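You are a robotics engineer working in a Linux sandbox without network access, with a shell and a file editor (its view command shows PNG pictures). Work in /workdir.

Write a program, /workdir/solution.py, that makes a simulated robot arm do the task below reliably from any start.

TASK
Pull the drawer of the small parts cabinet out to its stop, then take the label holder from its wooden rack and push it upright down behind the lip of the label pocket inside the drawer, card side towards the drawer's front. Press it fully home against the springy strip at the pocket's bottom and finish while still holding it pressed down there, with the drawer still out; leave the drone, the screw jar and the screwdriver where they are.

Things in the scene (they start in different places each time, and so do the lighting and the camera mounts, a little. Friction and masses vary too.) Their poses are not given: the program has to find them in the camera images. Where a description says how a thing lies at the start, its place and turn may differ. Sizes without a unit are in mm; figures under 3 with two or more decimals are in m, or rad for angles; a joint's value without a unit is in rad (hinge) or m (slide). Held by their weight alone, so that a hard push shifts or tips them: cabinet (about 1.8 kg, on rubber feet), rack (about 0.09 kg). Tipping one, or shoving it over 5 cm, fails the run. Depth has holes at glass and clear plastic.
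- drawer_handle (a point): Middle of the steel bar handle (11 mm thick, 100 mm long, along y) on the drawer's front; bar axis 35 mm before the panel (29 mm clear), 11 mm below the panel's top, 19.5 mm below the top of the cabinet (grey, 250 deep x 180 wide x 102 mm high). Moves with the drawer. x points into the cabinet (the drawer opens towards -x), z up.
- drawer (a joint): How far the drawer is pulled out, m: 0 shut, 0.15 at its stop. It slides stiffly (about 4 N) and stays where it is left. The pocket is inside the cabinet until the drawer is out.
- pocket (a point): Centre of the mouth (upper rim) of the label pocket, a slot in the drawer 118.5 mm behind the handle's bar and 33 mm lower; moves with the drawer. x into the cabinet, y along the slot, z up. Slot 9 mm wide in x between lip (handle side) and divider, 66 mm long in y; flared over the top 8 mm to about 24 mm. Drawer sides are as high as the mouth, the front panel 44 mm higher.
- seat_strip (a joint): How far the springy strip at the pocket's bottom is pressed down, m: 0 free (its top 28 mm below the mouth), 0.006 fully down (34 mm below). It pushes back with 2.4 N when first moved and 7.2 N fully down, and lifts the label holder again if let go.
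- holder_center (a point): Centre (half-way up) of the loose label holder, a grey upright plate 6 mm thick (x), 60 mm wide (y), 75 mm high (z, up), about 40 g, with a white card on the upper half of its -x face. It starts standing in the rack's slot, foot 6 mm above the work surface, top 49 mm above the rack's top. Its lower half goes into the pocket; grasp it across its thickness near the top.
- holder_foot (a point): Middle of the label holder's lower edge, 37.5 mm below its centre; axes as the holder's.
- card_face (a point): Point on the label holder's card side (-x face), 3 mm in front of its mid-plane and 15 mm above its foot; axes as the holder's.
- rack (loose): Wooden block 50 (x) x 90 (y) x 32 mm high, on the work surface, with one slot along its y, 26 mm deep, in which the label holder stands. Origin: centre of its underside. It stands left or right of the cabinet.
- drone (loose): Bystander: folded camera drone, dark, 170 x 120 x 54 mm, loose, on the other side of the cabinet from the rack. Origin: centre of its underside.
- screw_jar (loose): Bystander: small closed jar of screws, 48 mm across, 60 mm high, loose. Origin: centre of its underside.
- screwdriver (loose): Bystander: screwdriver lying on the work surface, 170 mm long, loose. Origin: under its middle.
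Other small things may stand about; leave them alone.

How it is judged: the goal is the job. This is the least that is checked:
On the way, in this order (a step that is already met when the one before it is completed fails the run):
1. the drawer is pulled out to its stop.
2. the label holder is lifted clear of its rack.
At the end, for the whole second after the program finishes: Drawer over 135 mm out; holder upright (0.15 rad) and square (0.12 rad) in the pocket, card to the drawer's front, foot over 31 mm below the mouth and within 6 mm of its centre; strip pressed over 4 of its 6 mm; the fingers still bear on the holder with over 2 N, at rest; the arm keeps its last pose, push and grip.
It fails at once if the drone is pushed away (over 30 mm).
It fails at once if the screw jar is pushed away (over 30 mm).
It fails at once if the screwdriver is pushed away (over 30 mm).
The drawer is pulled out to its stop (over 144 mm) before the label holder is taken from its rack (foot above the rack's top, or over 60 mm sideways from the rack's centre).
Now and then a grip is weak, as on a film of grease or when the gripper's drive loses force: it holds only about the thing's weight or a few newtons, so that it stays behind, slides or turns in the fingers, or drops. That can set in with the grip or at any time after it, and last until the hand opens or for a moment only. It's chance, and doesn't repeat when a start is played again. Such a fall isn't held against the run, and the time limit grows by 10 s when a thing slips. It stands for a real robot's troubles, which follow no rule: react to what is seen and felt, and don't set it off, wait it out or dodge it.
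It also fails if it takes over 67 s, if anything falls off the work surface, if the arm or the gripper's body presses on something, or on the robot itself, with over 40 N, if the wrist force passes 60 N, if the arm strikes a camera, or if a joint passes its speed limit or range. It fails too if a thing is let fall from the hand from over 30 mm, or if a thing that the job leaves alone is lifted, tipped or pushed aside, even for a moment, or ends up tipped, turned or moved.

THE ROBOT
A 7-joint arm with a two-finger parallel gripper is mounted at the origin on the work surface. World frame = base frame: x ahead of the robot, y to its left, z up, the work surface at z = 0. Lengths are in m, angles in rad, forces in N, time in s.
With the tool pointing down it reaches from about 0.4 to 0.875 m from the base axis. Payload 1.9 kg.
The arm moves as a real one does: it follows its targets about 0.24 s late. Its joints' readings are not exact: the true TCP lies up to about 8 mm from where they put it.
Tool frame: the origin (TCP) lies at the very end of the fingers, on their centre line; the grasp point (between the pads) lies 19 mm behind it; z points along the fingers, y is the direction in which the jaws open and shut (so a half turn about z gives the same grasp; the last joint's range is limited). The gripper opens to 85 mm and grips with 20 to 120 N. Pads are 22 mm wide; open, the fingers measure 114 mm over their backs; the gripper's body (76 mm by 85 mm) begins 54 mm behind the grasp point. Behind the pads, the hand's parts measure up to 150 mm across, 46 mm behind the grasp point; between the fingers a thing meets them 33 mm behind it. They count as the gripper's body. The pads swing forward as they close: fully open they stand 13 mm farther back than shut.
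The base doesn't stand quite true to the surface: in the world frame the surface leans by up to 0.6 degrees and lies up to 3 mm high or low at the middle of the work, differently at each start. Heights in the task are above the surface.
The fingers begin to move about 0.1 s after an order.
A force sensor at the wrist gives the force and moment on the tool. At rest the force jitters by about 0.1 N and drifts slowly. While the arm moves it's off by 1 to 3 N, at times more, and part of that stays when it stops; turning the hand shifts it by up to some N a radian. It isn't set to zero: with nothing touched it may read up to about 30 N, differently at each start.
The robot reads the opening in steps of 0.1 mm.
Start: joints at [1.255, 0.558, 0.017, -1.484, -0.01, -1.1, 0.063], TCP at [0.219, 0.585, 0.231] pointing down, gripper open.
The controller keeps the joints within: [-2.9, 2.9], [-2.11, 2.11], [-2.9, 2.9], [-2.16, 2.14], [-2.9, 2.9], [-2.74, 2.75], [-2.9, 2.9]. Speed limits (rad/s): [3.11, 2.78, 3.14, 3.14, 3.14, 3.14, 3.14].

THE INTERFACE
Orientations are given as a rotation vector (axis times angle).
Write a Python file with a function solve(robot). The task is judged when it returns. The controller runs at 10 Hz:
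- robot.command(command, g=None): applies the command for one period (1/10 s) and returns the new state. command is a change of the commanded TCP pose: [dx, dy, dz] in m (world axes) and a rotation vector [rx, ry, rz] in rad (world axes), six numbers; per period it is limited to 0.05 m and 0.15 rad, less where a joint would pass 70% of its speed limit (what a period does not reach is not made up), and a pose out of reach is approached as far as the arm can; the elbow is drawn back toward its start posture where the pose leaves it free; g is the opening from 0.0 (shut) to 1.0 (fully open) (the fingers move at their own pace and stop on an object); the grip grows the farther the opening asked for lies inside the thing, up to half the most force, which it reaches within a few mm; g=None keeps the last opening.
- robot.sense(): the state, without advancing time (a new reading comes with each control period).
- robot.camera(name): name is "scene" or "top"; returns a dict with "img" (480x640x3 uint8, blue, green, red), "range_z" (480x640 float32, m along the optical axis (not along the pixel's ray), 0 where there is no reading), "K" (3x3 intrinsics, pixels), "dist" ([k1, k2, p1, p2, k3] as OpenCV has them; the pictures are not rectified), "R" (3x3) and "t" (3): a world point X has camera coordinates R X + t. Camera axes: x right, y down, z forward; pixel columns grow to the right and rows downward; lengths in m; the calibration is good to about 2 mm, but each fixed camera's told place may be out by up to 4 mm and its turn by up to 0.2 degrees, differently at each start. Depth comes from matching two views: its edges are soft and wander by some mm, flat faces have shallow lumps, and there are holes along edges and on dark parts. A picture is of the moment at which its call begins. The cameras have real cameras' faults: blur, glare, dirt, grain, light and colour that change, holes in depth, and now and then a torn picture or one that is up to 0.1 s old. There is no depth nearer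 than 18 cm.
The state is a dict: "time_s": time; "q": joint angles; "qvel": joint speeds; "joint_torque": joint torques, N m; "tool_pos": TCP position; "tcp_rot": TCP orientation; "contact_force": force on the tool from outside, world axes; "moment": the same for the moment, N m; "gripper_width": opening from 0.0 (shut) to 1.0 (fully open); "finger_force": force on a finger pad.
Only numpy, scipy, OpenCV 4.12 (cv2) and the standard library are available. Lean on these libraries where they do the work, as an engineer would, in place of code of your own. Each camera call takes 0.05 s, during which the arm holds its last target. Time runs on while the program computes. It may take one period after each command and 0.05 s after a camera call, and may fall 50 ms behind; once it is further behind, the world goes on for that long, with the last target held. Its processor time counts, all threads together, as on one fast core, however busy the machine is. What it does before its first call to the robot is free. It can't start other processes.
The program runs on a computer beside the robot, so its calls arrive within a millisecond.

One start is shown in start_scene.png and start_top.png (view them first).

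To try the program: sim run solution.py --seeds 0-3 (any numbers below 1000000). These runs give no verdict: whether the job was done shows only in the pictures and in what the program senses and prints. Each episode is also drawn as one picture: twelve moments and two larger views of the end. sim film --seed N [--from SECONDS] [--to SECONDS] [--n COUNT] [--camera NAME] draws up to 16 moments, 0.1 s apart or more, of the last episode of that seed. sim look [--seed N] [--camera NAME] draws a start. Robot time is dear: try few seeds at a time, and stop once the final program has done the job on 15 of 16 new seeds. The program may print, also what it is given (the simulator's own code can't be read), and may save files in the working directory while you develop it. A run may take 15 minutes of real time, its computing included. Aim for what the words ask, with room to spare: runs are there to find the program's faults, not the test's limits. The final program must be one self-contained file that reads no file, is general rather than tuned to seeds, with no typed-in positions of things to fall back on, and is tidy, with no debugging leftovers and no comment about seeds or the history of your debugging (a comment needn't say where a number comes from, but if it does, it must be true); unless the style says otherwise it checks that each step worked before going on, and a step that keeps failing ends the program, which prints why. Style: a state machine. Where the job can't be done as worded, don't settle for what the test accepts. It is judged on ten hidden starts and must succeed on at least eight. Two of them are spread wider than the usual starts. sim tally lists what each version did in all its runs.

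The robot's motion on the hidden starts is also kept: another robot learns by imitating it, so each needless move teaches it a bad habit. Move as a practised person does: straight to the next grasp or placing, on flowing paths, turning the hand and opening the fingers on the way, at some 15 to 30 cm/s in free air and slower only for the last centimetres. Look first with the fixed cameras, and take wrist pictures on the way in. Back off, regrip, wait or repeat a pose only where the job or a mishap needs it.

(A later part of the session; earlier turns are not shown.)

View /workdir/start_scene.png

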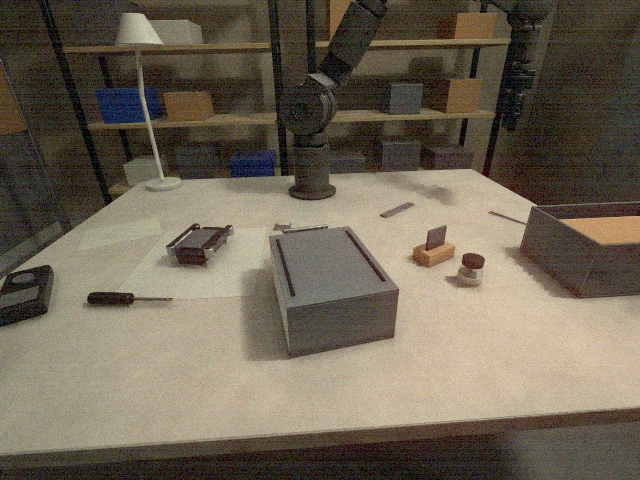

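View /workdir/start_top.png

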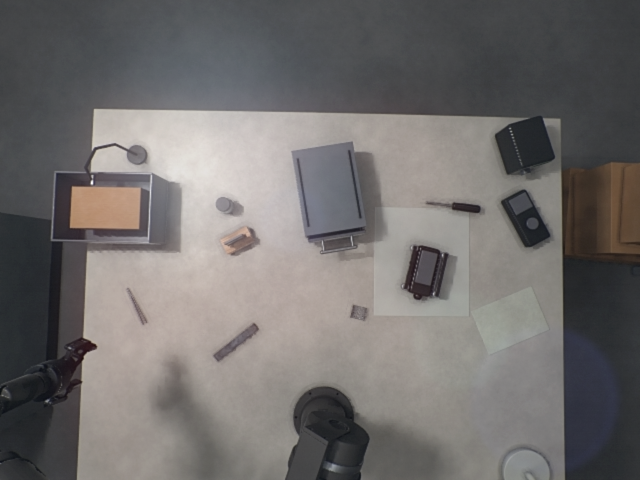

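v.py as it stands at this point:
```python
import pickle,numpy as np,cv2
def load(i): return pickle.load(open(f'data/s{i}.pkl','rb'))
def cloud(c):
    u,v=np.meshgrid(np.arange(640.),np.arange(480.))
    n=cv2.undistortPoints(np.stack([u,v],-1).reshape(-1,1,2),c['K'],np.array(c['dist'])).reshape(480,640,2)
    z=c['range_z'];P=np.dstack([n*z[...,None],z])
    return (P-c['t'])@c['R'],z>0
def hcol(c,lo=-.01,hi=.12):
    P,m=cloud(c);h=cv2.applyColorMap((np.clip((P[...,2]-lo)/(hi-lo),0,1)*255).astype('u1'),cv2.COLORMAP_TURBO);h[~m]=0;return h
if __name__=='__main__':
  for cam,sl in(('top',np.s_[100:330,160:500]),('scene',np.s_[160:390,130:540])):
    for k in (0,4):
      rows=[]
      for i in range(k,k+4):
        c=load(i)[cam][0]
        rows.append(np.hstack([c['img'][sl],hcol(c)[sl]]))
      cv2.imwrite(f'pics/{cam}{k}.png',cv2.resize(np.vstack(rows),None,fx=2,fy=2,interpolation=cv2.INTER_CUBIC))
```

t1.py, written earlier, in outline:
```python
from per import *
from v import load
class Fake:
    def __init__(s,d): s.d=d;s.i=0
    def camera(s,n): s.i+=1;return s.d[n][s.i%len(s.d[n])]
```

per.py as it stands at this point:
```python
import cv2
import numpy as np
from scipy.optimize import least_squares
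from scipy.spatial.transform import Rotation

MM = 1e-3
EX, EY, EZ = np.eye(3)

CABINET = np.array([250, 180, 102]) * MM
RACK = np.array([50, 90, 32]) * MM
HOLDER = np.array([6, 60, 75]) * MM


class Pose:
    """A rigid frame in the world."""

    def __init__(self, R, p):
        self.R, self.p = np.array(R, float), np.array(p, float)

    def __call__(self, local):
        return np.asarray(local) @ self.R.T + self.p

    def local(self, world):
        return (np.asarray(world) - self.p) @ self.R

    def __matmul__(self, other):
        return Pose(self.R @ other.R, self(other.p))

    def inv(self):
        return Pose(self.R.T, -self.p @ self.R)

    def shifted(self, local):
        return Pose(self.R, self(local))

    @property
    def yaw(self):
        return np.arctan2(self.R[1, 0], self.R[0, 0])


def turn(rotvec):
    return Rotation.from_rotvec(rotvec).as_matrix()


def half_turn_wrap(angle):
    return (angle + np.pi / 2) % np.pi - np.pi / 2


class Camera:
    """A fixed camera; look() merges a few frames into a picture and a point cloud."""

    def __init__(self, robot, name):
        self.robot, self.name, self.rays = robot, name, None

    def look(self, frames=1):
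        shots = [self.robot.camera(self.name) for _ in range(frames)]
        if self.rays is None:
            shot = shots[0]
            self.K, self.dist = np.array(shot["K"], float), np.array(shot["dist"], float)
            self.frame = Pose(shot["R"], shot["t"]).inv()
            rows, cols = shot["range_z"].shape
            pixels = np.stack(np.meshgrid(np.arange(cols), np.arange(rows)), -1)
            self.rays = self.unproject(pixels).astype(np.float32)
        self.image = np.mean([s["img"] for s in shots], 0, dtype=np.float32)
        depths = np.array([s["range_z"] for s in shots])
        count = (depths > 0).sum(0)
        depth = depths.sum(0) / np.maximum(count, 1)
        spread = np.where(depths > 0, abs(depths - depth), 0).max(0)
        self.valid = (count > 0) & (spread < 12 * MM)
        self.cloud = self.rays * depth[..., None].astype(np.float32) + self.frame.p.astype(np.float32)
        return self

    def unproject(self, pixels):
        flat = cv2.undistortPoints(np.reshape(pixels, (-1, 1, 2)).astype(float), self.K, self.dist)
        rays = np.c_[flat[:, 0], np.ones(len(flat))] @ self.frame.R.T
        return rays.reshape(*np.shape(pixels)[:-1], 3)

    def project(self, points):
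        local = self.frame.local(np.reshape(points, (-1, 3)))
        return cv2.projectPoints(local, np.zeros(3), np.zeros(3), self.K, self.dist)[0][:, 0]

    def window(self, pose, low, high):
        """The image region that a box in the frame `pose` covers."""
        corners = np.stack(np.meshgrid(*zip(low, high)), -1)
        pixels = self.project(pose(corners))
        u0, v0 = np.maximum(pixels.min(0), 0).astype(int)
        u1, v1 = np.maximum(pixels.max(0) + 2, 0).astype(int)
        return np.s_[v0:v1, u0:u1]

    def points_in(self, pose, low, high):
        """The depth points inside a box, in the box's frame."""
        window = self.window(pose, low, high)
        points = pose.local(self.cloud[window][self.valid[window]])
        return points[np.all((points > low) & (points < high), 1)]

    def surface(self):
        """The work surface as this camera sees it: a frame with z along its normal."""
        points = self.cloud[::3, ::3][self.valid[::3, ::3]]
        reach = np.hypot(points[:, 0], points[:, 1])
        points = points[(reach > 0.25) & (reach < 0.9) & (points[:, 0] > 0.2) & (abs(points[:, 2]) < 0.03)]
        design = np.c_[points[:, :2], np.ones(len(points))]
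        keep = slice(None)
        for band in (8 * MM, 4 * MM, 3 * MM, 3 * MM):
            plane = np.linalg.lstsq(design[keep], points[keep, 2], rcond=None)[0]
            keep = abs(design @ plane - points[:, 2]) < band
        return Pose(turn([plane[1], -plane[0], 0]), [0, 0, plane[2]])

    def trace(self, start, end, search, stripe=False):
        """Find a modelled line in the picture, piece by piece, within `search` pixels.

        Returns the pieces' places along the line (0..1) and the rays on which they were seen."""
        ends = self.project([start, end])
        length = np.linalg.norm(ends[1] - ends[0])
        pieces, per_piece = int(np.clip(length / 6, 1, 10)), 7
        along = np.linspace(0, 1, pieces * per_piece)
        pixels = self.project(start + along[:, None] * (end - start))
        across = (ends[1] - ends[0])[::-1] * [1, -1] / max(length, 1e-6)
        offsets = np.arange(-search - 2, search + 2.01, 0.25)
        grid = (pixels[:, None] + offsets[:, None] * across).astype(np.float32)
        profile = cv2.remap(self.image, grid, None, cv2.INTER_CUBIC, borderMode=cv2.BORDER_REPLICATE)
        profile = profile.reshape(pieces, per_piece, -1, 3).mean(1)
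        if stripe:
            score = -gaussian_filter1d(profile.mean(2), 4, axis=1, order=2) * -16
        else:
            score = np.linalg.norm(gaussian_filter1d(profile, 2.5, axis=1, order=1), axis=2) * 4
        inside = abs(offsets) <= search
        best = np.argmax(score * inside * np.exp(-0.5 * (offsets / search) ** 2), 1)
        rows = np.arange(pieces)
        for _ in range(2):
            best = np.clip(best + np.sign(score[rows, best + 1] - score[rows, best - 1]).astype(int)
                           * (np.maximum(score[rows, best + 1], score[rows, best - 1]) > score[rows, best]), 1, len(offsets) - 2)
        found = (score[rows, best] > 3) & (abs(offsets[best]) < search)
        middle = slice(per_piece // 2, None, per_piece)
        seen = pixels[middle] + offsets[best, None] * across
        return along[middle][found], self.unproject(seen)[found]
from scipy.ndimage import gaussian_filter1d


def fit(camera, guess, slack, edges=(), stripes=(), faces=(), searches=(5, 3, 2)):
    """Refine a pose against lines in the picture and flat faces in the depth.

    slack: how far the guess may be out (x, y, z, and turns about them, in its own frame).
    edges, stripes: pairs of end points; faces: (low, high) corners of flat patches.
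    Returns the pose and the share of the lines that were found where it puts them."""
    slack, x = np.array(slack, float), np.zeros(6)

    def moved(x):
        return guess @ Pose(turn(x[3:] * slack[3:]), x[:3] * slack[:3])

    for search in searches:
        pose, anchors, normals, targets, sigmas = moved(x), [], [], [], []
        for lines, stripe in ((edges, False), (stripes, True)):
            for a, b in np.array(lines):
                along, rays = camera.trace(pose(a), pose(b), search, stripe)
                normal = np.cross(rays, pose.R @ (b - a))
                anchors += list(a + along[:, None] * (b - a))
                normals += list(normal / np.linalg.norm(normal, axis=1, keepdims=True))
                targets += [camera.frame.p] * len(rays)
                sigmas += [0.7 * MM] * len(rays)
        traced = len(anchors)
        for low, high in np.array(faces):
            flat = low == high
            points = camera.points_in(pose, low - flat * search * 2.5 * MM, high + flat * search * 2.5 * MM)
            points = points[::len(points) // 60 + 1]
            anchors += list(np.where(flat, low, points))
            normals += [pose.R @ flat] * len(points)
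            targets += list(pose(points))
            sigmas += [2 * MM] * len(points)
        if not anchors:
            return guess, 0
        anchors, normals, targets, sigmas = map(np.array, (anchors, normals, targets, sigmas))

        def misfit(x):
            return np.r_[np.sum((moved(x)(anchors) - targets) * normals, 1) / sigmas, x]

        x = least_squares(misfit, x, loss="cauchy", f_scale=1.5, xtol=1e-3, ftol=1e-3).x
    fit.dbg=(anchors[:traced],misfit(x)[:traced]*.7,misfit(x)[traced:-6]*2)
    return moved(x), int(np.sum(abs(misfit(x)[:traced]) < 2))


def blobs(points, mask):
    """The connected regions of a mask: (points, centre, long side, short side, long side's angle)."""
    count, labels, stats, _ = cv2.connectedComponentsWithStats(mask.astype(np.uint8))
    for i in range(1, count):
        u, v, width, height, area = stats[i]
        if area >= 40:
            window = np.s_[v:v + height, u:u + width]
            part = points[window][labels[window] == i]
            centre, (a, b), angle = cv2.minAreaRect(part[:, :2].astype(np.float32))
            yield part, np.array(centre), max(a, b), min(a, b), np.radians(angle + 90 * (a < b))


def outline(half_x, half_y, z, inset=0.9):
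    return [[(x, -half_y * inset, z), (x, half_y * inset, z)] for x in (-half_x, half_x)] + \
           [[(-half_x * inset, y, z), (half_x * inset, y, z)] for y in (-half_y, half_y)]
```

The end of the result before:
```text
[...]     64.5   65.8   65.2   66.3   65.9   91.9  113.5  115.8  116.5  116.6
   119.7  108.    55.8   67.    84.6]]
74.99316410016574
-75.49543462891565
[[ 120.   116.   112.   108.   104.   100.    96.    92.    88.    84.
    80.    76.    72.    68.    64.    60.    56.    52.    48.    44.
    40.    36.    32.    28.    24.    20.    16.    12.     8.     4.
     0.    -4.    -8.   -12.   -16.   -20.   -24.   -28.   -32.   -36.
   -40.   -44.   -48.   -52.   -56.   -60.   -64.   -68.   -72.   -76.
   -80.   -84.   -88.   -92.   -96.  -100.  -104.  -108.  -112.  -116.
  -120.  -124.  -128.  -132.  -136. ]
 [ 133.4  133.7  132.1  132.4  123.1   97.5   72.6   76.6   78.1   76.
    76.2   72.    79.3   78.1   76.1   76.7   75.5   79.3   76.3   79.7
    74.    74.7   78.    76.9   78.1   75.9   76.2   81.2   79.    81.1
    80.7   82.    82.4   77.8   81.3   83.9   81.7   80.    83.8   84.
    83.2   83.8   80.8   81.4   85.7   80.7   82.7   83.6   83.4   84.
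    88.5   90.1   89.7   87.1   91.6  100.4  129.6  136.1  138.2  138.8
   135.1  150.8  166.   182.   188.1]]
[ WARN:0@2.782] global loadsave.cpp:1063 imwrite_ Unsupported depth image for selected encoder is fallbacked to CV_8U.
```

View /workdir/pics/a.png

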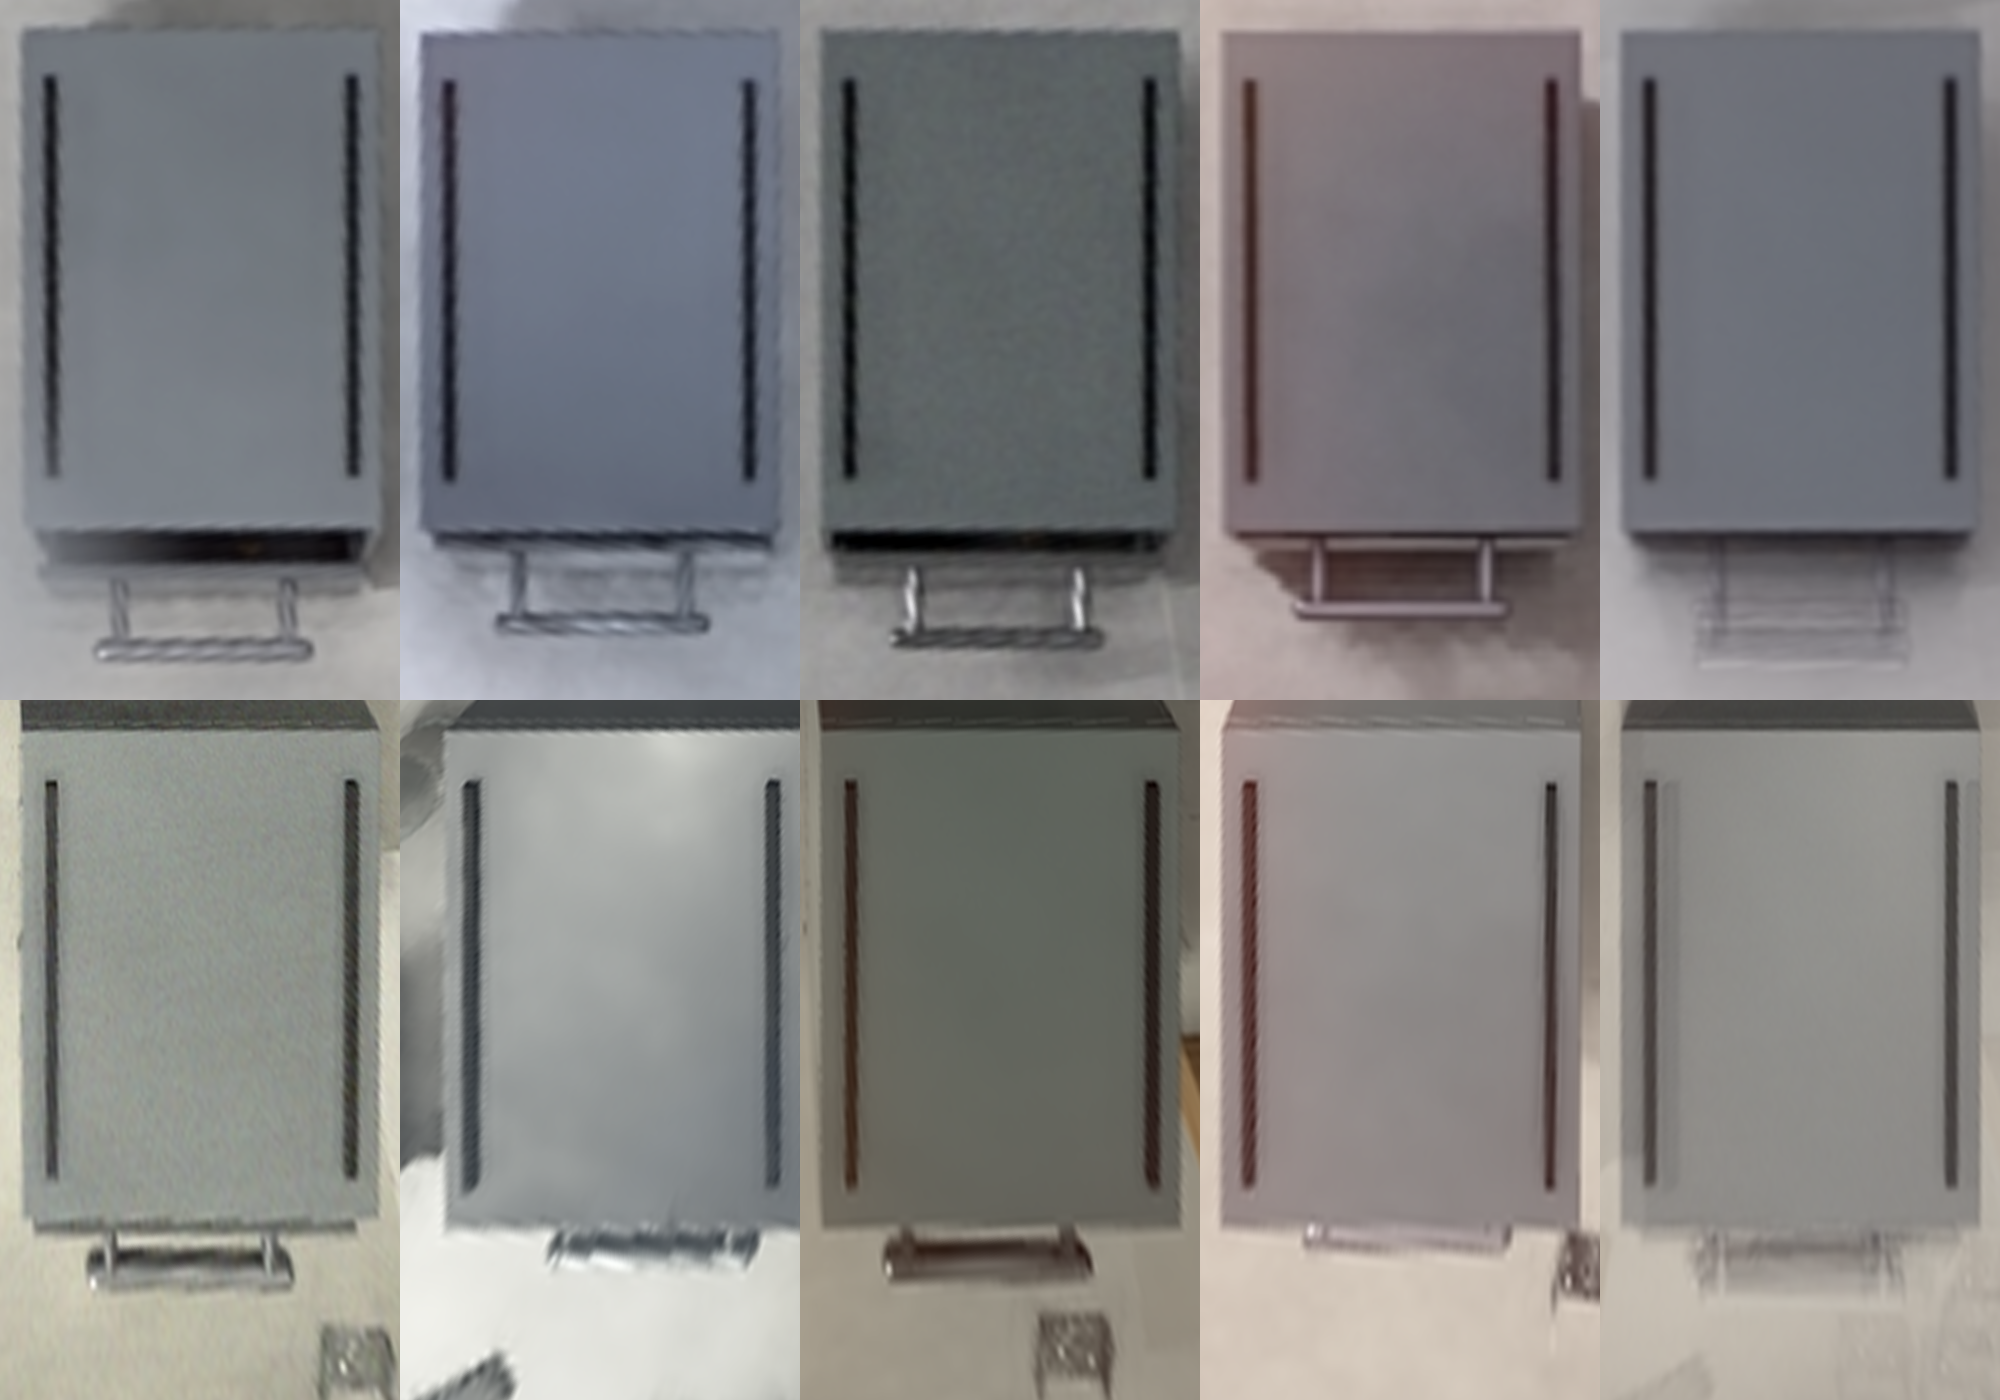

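```bash
cd /workdir; cat > fk.py <<'E'
import pickle,numpy as np,itertools
from scipy.spatial.transform import Rotation as Ro
from scipy.optimize import least_squares
def frames(q,sg):
    R=np.eye(3);o=[]
    for i in range(7):
        R=R@Ro.from_rotvec(np.eye(3)[2 if i%2==0 else 1]*q[i]*sg[i]).as_matrix();o.append(R)
    return o
if __name__=='__main__':
  L=[l for n in(727,672) for l in pickle.load(open(f'data/e1_{n}.pkl','rb'))['log']]
  S=[l[3] for l in L][::3]
  best=min(((np.std([ (frames(s['q'],(1,)+sg)[-1].T@Ro.from_rotvec(s['tcp_rot']).as_matrix()) for s in S[::4]],0).sum(),(1,)+sg) for sg in itertools.product((1,-1),repeat=6)));print(best)
  sg=best[1];print(frames(S[0]['q'],sg)[-1].T@Ro.from_rotvec(S[0]['tcp_rot']).as_matrix())
  A=np.vstack([np.hstack([np.eye(3)[:,2:]]+[f[i] for i in(0,)for f in[frames(s['q'],sg)]][:0]+[frames(s['q'],sg)[i][:,c] for i,c in((0,[0,1]),(2,[0,1,2]),(4,[0,1,2]),(6,[0,1,2]))]) for s in S]);b=np.concatenate([s['tool_pos'] for s in S])
  x=np.linalg.lstsq(A,b,rcond=None)[0];print(x.round(4),np.abs(A@x-b).max())
  for p,a,g,s in L[:60:2]:print(p.round(3),((s['tool_pos']-p)*1e3).round(1),s['contact_force'].round(1),round(s['gripper_width'],3))
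E
python3 fk.py
```

```text
(np.float64(2.5244949716285154e-15), (1, 1, 1, -1, 1, -1, 1))
[[-1.00000000e+00 -1.54689935e-05  1.39619611e-17]
 [ 1.54689935e-05 -1.00000000e+00  4.06314235e-17]
 [-1.47036085e-18  5.83969540e-17  1.00000000e+00]]
[ 0.3014  0.      0.09   -0.     -0.0698  0.5098 -0.     -0.054   0.3957
  0.      0.      0.3224] 1.2975731600306517e-15
[0.22  0.583 0.23 ] [-0.8  1.5  0.2] [ -0.4  -3.3 -12.7] 1.0
[0.226 0.572 0.228] [-6.6 13.5  1.9] [ -0.6  -2.6 -12.9] 0.691
[0.238 0.55  0.225] [-13.1  24.2   3.6] [ -1.3  -2.3 -12.6] 0.331
[0.254 0.519 0.22 ] [-17.7  34.2   6. ] [ -0.5  -3.2 -12.5] 0.3
[0.274 0.481 0.215] [-21.9  43.3   7.5] [ -0.6  -3.9 -12.4] 0.3
[0.297 0.436 0.208] [-25.6  51.2   8.8] [ -1.   -4.2 -13.5] 0.3
[0.322 0.387 0.201] [-28.4  57.3   9.8] [ -0.8  -3.3 -14.4] 0.3
[0.349 0.335 0.193] [-30.4  61.7  10.5] [ -1.7  -3.6 -13. ] 0.3
[0.378 0.281 0.185] [-31.5  64.4  11. ] [ -1.3  -3.7 -13.6] 0.3
[0.406 0.227 0.177] [-31.6  66.   13.8] [ -1.6  -4.8 -12.4] 0.3
[0.434 0.174 0.169] [-31.1  65.5  14.2] [ -3.5  -4.7 -12.4] 0.3
[0.46  0.123 0.161] [-32.2  61.8  12.5] [ -3.1  -3.8 -12.8] 0.3
[0.484 0.076 0.154] [-34.6  56.1   9.9] [ -2.9  -3.  -13.6] 0.3
[0.506 0.034 0.148] [-30.1  50.7   9.2] [ -3.9  -2.4 -12.9] 0.3
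[ 0.524 -0.     0.142] [-26.2  43.2   8.2] [ -2.8  -4.4 -12.4] 0.3
[ 0.538 -0.027  0.138] [-21.8  32.7   7.2] [ -3.7  -3.  -12.7] 0.3
[ 0.547 -0.044  0.136] [-16.8  17.9   6.8] [ -3.2  -2.  -12.4] 0.3
[ 0.55  -0.05   0.135] [-9.5  8.   4.4] [ -3.   -3.4 -12.8] 0.3
[ 0.55  -0.05   0.135] [-2.6  2.2  1.7] [ -3.1  -2.2 -11.8] 0.3
[ 0.55  -0.05   0.135] [-2.   1.1 -1.5] [ -2.4  -2.7 -13.1] 0.3
[ 0.55  -0.05   0.135] [2.5 0.7 1.3] [ -2.8  -2.1 -12.6] 0.3
[ 0.546 -0.049  0.131] [ 4.9 -0.4  4.7] [ -2.7  -2.3 -12.3] 0.3
[ 0.536 -0.048  0.123] [10.3 -1.2  9.5] [ -2.4  -2.1 -12.8] 0.3
[ 0.524 -0.046  0.112] [13.2 -1.7 12.3] [ -3.3  -2.4 -14. ] 0.3
[ 0.515 -0.044  0.104] [12.  -1.5 11.2] [ -2.9  -2.4 -13.4] 0.3
[ 0.51  -0.044  0.1  ] [ 6.4 -0.7  6.4] [ -3.3  -1.6 -12.7] 0.3
[ 0.51  -0.044  0.1  ] [1.5 0.1 2.2] [ -3.1  -1.9 -12.6] 0.3
[ 0.51  -0.044  0.1  ] [0.5 0.2 1.2] [ -2.8  -2.5 -12.5] 0.3
[ 0.51  -0.044  0.1  ] [0.3 0.3 1. ] [ -2.9  -2.4 -12.4] 0.3
[ 0.506 -0.043  0.099] [ 4.6 -0.5  1.6] [ -2.7  -2.1 -12.5] 0.3
```

```bash
cd /workdir; python3 - <<'E'
s=open('per.py').read()
s=s.replace("from scipy.ndimage import gaussian_filter1d\n","")
s=s.replace("from scipy.optimize","from scipy.interpolate import BSpline\nfrom scipy.ndimage import gaussian_filter1d\nfrom scipy.optimize")
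s=s.replace("-gaussian_filter1d(profile.mean(2), 4, axis=1, order=2) * -16","gaussian_filter1d(profile.mean(2), 5, axis=1, order=2) * 50")
s=s[:s.index("def outline")]
s+='''
RAIL_Y, RAIL_Z = 75 * MM, 103 * MM
BAR_Z = 82.5 * MM
BAR_SHUT = -160 * MM
TRAVEL = 150 * MM
POCKET_BEHIND_BAR = 118.5 * MM
MOUTH_Z = 49.5 * MM
FINGER = np.array([22, 13]) * MM
FULL_OPENING = 85 * MM
DT = 0.1


class Failure(Exception):
    pass


def fit_cabinet(camera, guess, slack, searches):
    top, half = CABINET[2], CABINET[0] / 2
    rails = [[(-0.09, y, RAIL_Z), (0.09, y, RAIL_Z)] for y in (-RAIL_Y, RAIL_Y)]
    ends = [[(x, -0.08, top), (x, 0.08, top)] for x in (-half, half)]
    faces = [[(-0.1, -0.06, top), (0.1, 0.06, top)]]
    if camera.name == "scene":
        faces.append([(half, -0.07, 0.02), (half, 0.07, 0.085)])
    return fit(camera, guess, slack, ends, rails, faces, searches)


def find_cabinet(top, surface):
    points = surface.local(top.cloud)
    level = top.valid & (abs(points[..., 2] - CABINET[2]) < 6 * MM)
    level = cv2.morphologyEx(level.astype(np.uint8), cv2.MORPH_OPEN, np.ones((3, 3)))
    for _, centre, length, width, angle in blobs(points, level):
        if abs(length - CABINET[0]) < 0.025 and abs(width - CABINET[1]) < 0.02:
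            guess = surface @ Pose(turn(EZ * half_turn_wrap(angle)), [*centre, 0])
            return fit_cabinet(top, guess, [5 * MM, 5 * MM, MM, 0, 0, 0.03], (3, 2))[0]


def find_bar(top, cabinet):
    x = top.points_in(cabinet, (BAR_SHUT - TRAVEL - 0.02, -0.03, BAR_Z - 0.012), (BAR_SHUT + 0.015, 0.03, BAR_Z + 0.012))[:, 0]
    if len(x) >= 12:
        return np.median(x[x < np.percentile(x, 8) + 14 * MM])


def find_rack(top, surface):
    points = surface.local(top.cloud)
    height = points[..., 2]
    raised = top.valid & (height > 0.018) & (height < 0.095) & (np.hypot(points[..., 0], points[..., 1]) < 0.9)
    found = []
    for part, centre, length, width, angle in blobs(points, raised):
        misfit = abs(length - RACK[1]) + abs(width - RACK[0]) + 3 * abs(np.median(part[:, 2]) - RACK[2])
        if misfit < 0.04 and np.sum(part[:, 2] > 0.05) > 5:
            found.append((misfit, centre, half_turn_wrap(angle + np.pi / 2)))
    if found:
        _, centre, yaw = min(found, key=lambda rack: rack[0])
        x, y, z = RACK * [0.5, 0.5, 1]
        rim = [[(s * x, -0.9 * y, z), (s * x, 0.9 * y, z)] for s in (-1, 1)]
        rim += [[(-0.8 * x, s * y, z), (0.8 * x, s * y, z)] for s in (-1, 1)]
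        guess = surface @ Pose(turn(EZ * yaw), [*centre, 0])
        return fit(top, guess, [2 * MM, 2 * MM, 0, 0, 0, 0.05], rim, searches=(2, 1.5))[0]


def fit_holder(scene, guess, slack, bottom, held):
    """guess: frame at the middle of the holder's top edge."""
    x, y = HOLDER[:2] / 2
    eye = guess.local(scene.frame.p)
    near = x * np.sign(eye[0])
    edges, faces = [], []
    for side in (-1, 1):
        outer = -near if side * eye[1] > y else near
        edges.append([(outer, side * y, -3 * MM), (outer, side * y, -bottom + 3 * MM)])
        inner = 16 * MM if held else 0
        edges.append([(-near, side * inner, 0), (-near, side * (y - 3 * MM), 0)])
        low, high = sorted([side * inner, side * (y - 5 * MM)])
        faces.append([(near, low, -bottom + 5 * MM), (near, high, -6 * MM)])
    return fit(scene, guess, slack, edges, faces=faces, searches=(4, 3, 2))


def finger_offset(scene, hand, opening):
    """How far the scene camera sees the hand from where the arm reports it."""
    eye = hand.local(scene.frame.p)
    view = np.r_[eye[:2] / np.linalg.norm(eye[:2]), 0]
    across = np.cross(view, EZ)
    side = np.sign(view[1])
    finger = hand.shifted([0, side * (opening + FINGER[1]) / 2, -13 * MM * (opening / FULL_OPENING) ** 2])
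    points = scene.points_in(finger, (-0.03, -0.025, -0.045), (0.03, 0.025, 0.014))
    bulge = np.min(FINGER / 2 / np.maximum(abs(view[:2]), 1e-3))
    offset = np.zeros(3)
    for margin in (14 * MM, 8 * MM, 5 * MM):
        rel = points - offset
        near = np.all(abs(rel[:, :2]) < FINGER / 2 + margin, 1)
        tip = rel[near & (rel[:, 2] < -5 * MM) & (rel[:, 2] > -28 * MM)]
        if len(tip) < 25:
            return None
        sideways = np.mean(np.percentile(tip @ across, [10, 90]))
        core = tip[abs(tip @ across - sideways) < 6 * MM]
        if len(core) < 8:
            return None
        offset += sideways * across + (np.median(core @ view) - bulge) * view
        offset[2] = np.percentile(points[near, 2], 97)
    return hand.R @ offset


class Arm:
    def __init__(self, robot):
        self.robot = robot
        self.state = robot.sense()
        self.target = self.pose
        self.speed = 0.0
        self.tare()

    @property
    def pose(self):
        return Pose(turn(self.state["tcp_rot"]), self.state["tool_pos"])

    @property
    def opening(self):
        return self.state["gripper_width"] * FULL_OPENING

    @property
    def force(self):
        return self.state["contact_force"] - self.bias

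    def tare(self):
        self.bias = np.array(self.state["contact_force"])

    def step(self, target=None, opening=None):
        target = target or self.target
        shift = target.p - self.target.p
        spin = Rotation.from_matrix(target.R @ self.target.R.T).as_rotvec()
        self.state = self.robot.command(np.r_[shift, spin], None if opening is None else opening / FULL_OPENING)
        self.target, self.speed = target, np.linalg.norm(shift) / DT

    def nudge(self, shift):
        self.step(Pose(self.target.R, self.target.p + shift))

    def hold(self, periods, opening=None):
        for _ in range(periods):
            self.step(opening=opening)

    def path(self, goal, via=(), speed=0.28, end_speed=0.0, spin=None, turning=(0.0, 0.9)):
        """Poses, one per period, on a smooth curve that is drawn towards the via points."""
        start = self.target
        controls = np.array([start.p, *via, goal.p])
        degree = min(3, len(controls) - 1)
        knots = np.r_[[0] * degree, np.linspace(0, 1, len(controls) - degree + 1), [1] * degree]
        curve = BSpline(knots, controls, degree)(np.linspace(0, 1, 200))
        pieces = np.linalg.norm(np.diff(curve, axis=0), axis=1) + 1e-9
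        middle = np.cumsum(pieces) - pieces / 2
        pace = np.sqrt(np.minimum(self.speed ** 2 + 2 * 0.6 * middle, end_speed ** 2 + 2 * 0.35 * (pieces.sum() - middle)))
        times = np.r_[0, np.cumsum(pieces / np.minimum(pace, speed))]
        if spin is None:
            spin = Rotation.from_matrix(goal.R @ start.R.T).as_rotvec()
        begin, end = turning
        periods = int(np.ceil(max(times[-1] / DT, 1.5 * np.linalg.norm(spin) / 0.13 / (end - begin))))
        for u in np.arange(1, periods + 1) / periods:
            w = np.clip((u - begin) / (end - begin), 0, 1)
            yield Pose(turn(spin * w * w * (3 - 2 * w)) @ start.R, [np.interp(u * times[-1], times, c) for c in curve.T])

    def move(self, goal, opening=None, **how):
        for pose in self.path(goal, **how):
            self.step(pose, opening)

    def set_fingers(self, opening):
        for i in range(15):
            before = self.opening
            self.step(opening=opening)
            if i >= 2 and abs(self.opening - before) < 0.4 * MM:
                return


def azimuth(p):
    return np.arctan2(p[1], p[0])


class Job:
    def __init__(self, robot):
        self.arm = Arm(robot)
        self.top, self.scene = Camera(robot, "top"), Camera(robot, "scene")
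        self.offset = np.zeros(3)

    def hand_at(self, frame, local):
        """The hand's target: pointing down at a point of a frame, jaws along the frame's x."""
        down = turn(EZ * self.roll) @ turn(EX * np.pi)
        return Pose(frame.R @ down, frame(local) - self.offset)

    def sight_fingers(self):
        seen = []
        for _ in range(3):
            self.arm.nudge(-EZ * 2 * MM)
            offset = finger_offset(self.scene.look(), self.arm.pose, self.arm.opening)
            if offset is not None:
                seen.append(offset)
        print('offs', np.round(np.array(seen) * 1e3, 1).tolist())
        if seen:
            self.offset = np.median(seen, 0)

    def run(self):
        arm = self.arm
        np.set_printoptions(precision=4, suppress=True, linewidth=150)
        self.top.look(3), self.scene.look(3)
        surface, surface2 = self.top.surface(), self.scene.surface()
        ct = find_cabinet(self.top, surface)
        bar = find_bar(self.top, ct)
        rack = find_rack(self.top, surface)
        self.cabinet, n = fit_cabinet(self.scene, surface2 @ surface.inv() @ ct, [.008, .008, .002, .002, .002, .01], (8, 3, 2))
        cab = self.cabinet
        rack = cab @ ct.inv() @ rack
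        holder, n2 = fit_holder(self.scene, rack.shifted([0, 0, .081]), [.003, .004, .001, 0, .03, .04], .049, False)
        print('cab', cab.p, cab.yaw, n, 'bar', bar, 'holder', holder.p, rack.local(holder.p), holder.yaw - rack.yaw, n2)
        self.roll = np.pi / 2 if abs(np.pi / 2 + rack.yaw - azimuth(rack.p)) < 2.1 else -np.pi / 2
        goal = self.hand_at(cab, [bar, 0, .125])
        arm.move(goal, .028, via=[goal.p + [0, 0, .05]], end_speed=.03, spin=Rotation.from_matrix(goal.R @ arm.target.R.T).as_rotvec())
        arm.nudge(-EZ * 2 * MM)
        self.sight_fingers()
        goal = self.hand_at(cab, [bar, 0, BAR_Z - .011])
        arm.tare()
        arm.move(goal, via=[goal.p + [0, 0, .035]], speed=.08)
        arm.hold(1)
        arm.tare()
        arm.set_fingers(.008)
        print('grip', arm.opening, arm.state['finger_force'], arm.force)
        goal = self.hand_at(cab, [BAR_SHUT - TRAVEL + .008, 0, BAR_Z - .011])
        lean = np.clip((.41 - np.hypot(*goal.p[:2])) / .32, 0, .3)
        pivot = goal([0, 0, -.011])
        goal = Pose(turn(cab.R @ EY * lean) @ goal.R, pivot).shifted([0, 0, .011])
        arm.move(goal, speed=.15, end_speed=.015)
        for i in range(30):
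            arm.nudge(-cab.R @ EX * 1.0 * MM)
            if arm.force @ cab.R @ EX > 9: break
        stop = arm.pose
        print('stop', cab.local(stop([0, 0, -.011]) + self.offset), arm.force, lean)
        arm.step(Pose(arm.target.R, stop.p + cab.R @ EX * .5 * MM))
        arm.hold(2, .028)
        self.offset_handle = self.offset
        goal = self.hand_at(holder, [0, 0, .03])
        arm.move(goal, via=[arm.target.p + [0, 0, .075], goal.p + [0, 0, .05]], end_speed=.03, turning=(.15, .9))
        arm.nudge(-EZ * 2 * MM)
        self.sight_fingers()
        self.top.look(2)
        print('bar now', find_bar(self.top, ct))
        goal = self.hand_at(holder, [0, 0, -.028])
        arm.move(goal, via=[goal.p + [0, 0, .035]], speed=.1)
        arm.hold(1)
        arm.tare()
        arm.set_fingers(0)
        print('grip', arm.opening, arm.state['finger_force'], arm.force)
        self.scene.look()
        self.offset = self.offset_handle
        px = BAR_SHUT - TRAVEL + POCKET_BEHIND_BAR
        goal = self.hand_at(cab, [px, 0, .08 + .047])
        arm.move(goal, via=[arm.target.p + [0, 0, .06], arm.target.p + [0, 0, .14], goal.p + [0, 0, .06]], end_speed=.03, turning=(.25, .9))
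        arm.nudge(-EZ * 2 * MM)
        grips = []
        for i in range(3):
            arm.nudge(-EZ * 2 * MM)
            self.scene.look()
            down = turn(EZ * self.roll) @ turn(EX * np.pi)
            guess = Pose(arm.pose.R @ down.T, arm.pose.p + self.offset).shifted([0, 0, .028])
            h, n = fit_holder(self.scene, guess, [.003, .005, .004, .03, .01, .01], .07, True)
            print('held', guess.local(h.p), Rotation.from_matrix(guess.R.T @ h.R).as_rotvec(), n)
            grips.append(guess.local(h([0, 0, -.075])) + [0, 0, .075])
        c2, n = fit_cabinet(self.scene, cab, [.003, .003, .0005, 0, 0, .01], (5, 2))
        print('cab moved', cab.local(c2.p), c2.yaw - cab.yaw)
        self.offset = self.offset + cab.R @ np.median(grips, 0)
        goal = self.hand_at(c2, [px, 0, MOUTH_Z + .004 + .047])
        arm.move(goal, speed=.06, end_speed=.025)
        arm.tare()
        for i in range(50):
            depth = MOUTH_Z + .047 - c2.local(arm.target.p + self.offset)[2]
            arm.nudge(-cab.R @ EZ * (2 if depth < .026 else .6) * MM)
            if arm.force[2] > 9: break
        arm.hold(10)
        print('end', MOUTH_Z + .047 - c2.local(arm.pose.p + self.offset)[2], arm.force)
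        self.scene.look()


def solve(robot):
    Job(robot).run()
'''
open('v1sol.py','w').write(s)
E
cat > wrap.py <<'E'

_solve=solve
def solve(robot):
    import pickle,time,os
    log=[];shots=[]
    class W:
        def sense(s): return robot.sense()
        def command(s,c,g=None):
            r=robot.command(c,g);log.append((np.array(c),g,r));return r
        def camera(s,n):
            st=robot.sense();r=robot.camera(n);shots.append((n,st,r));return r
    try: _solve(W())
    finally:
        n='data/r_%d_%d.pkl'%(time.time()%100000,os.getpid());pickle.dump(dict(log=log,shots=shots),open(n,'wb'));print('LOG',n)
E
cat > run.sh <<'E'
cat $1 wrap.py > dev.py
sim run dev.py --seeds $2 | tee last.txt
awk '/^seed [0-9]+:/{s=$2;sub(":","",s)} /LOG/{system("mv "$2" data/r"s".pkl")}' last.txt
E
cat > lg.py <<'E'
import pickle,sys,numpy as np
np.set_printoptions(precision=1,suppress=True,linewidth=170,floatmode='fixed')
d=pickle.load(open(f'data/r{sys.argv[1]}.pkl','rb'));a,b=map(float,sys.argv[2:4])
p=d['shots'][0][1]['tool_pos'].copy();f0=None
for c,g,s in d['log']:
    p+=c[:3]
    if a<=s['time_s']<=b:
        if f0 is None:f0=s['contact_force'];m0=s['moment']
        print('%.2f'%s['time_s'],s['tool_pos']*1e3,(p-s['tool_pos'])*1e3,'F',s['contact_force']-f0,'M',(s['moment']-m0)*100,'w%.1f ff%.1f'%(s['gripper_width']*85,s['finger_force']))
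E
cat > t2.py <<'E'
from v1sol import *
from v import load
from t1 import Fake
np.set_printoptions(precision=1,suppress=True)
for i in range(8):
    r=Fake(load(i));top=Camera(r,'top').look(3);sc=Camera(r,'scene').look(3)
    S,S2=top.surface(),sc.surface();ct=find_cabinet(top,S);bar=find_bar(top,ct);rack=find_rack(top,S)
    cab,n=fit_cabinet(sc,S2@S.inv()@ct,[.008,.008,.002,.002,.002,.01],(8,3,2));rack=cab@ct.inv()@rack
    h,n2=fit_holder(sc,rack.shifted([0,0,.081]),[.003,.004,.001,0,.03,.04],.049,False)
    print(i,ct.local(cab.p)*1e3,'%.4f'%(cab.yaw-ct.yaw),n,'bar %.1f'%(bar*1e3),rack.local(h.p)*1e3,Rotation.from_matrix(rack.R.T@h.R).as_rotvec()*57.3,n2,fit.dbg[1])
E
python3 t2.py
```

```text
0 [-4.5 -3.   7.6] 0.0007 40 bar -182.9 [-0.5 -0.1 81. ] [-0.   1.   1.2] 4 [ 0.4  0.4 -0.8 -0.2]
1 [ 0.8 -7.4 -2. ] -0.0040 35 bar -169.0 [ 0.5 -1.6 79.9] [-0.  -0.4  1.4] 6 [-0.  -0.   0.2 -0.  -0.  -0.2]
2 [-6.2 -0.1 -6.3] -0.0008 32 bar -176.9 [-0.4 -1.4 79.8] [-0.   1.3 -1.3] 6 [ 0.6  0.6  0.2 -0.5 -1.2 -0.2]
3 [-2.1  2.9  0.4] 0.0021 31 bar -162.0 [ 1.5 -3.1 81.7] [-0.   0.2  1.8] 6 [ 0.2  0.2 -0.7 -0.3 -0.3 -0.1]
4 [2.5 2.1 4.8] 0.0062 34 bar -176.8 [-2.4 -0.7 78.8] [0.  0.9 0.5] 6 [ 0.4  0.4  0.3 -0.4 -0.4 -0.2]
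5 [ 0.  -0.8  1.8] 0.0038 32 bar -163.9 [-1.4 -0.3 79.8] [-0.  -1.4 -1.1] 6 [ 0.   0.  -0.1 -0.  -0.  -0.7]
6 [2.1 1.9 1.2] -0.0001 40 bar -188.4 [-0.7 -1.5 79.4] [ 0.   0.7 -2.3] 6 [ 0.4 -0.2  0.6 -0.1 -0.1  0.1]
7 [0.5 2.2 3.8] -0.0037 36 bar -170.9 [ 0.9  1.1 80.7] [ 0.   1.  -2.7] 7 [ 0.1  0.1  0.   0.1  0.2 -0.4 -0. ]
```

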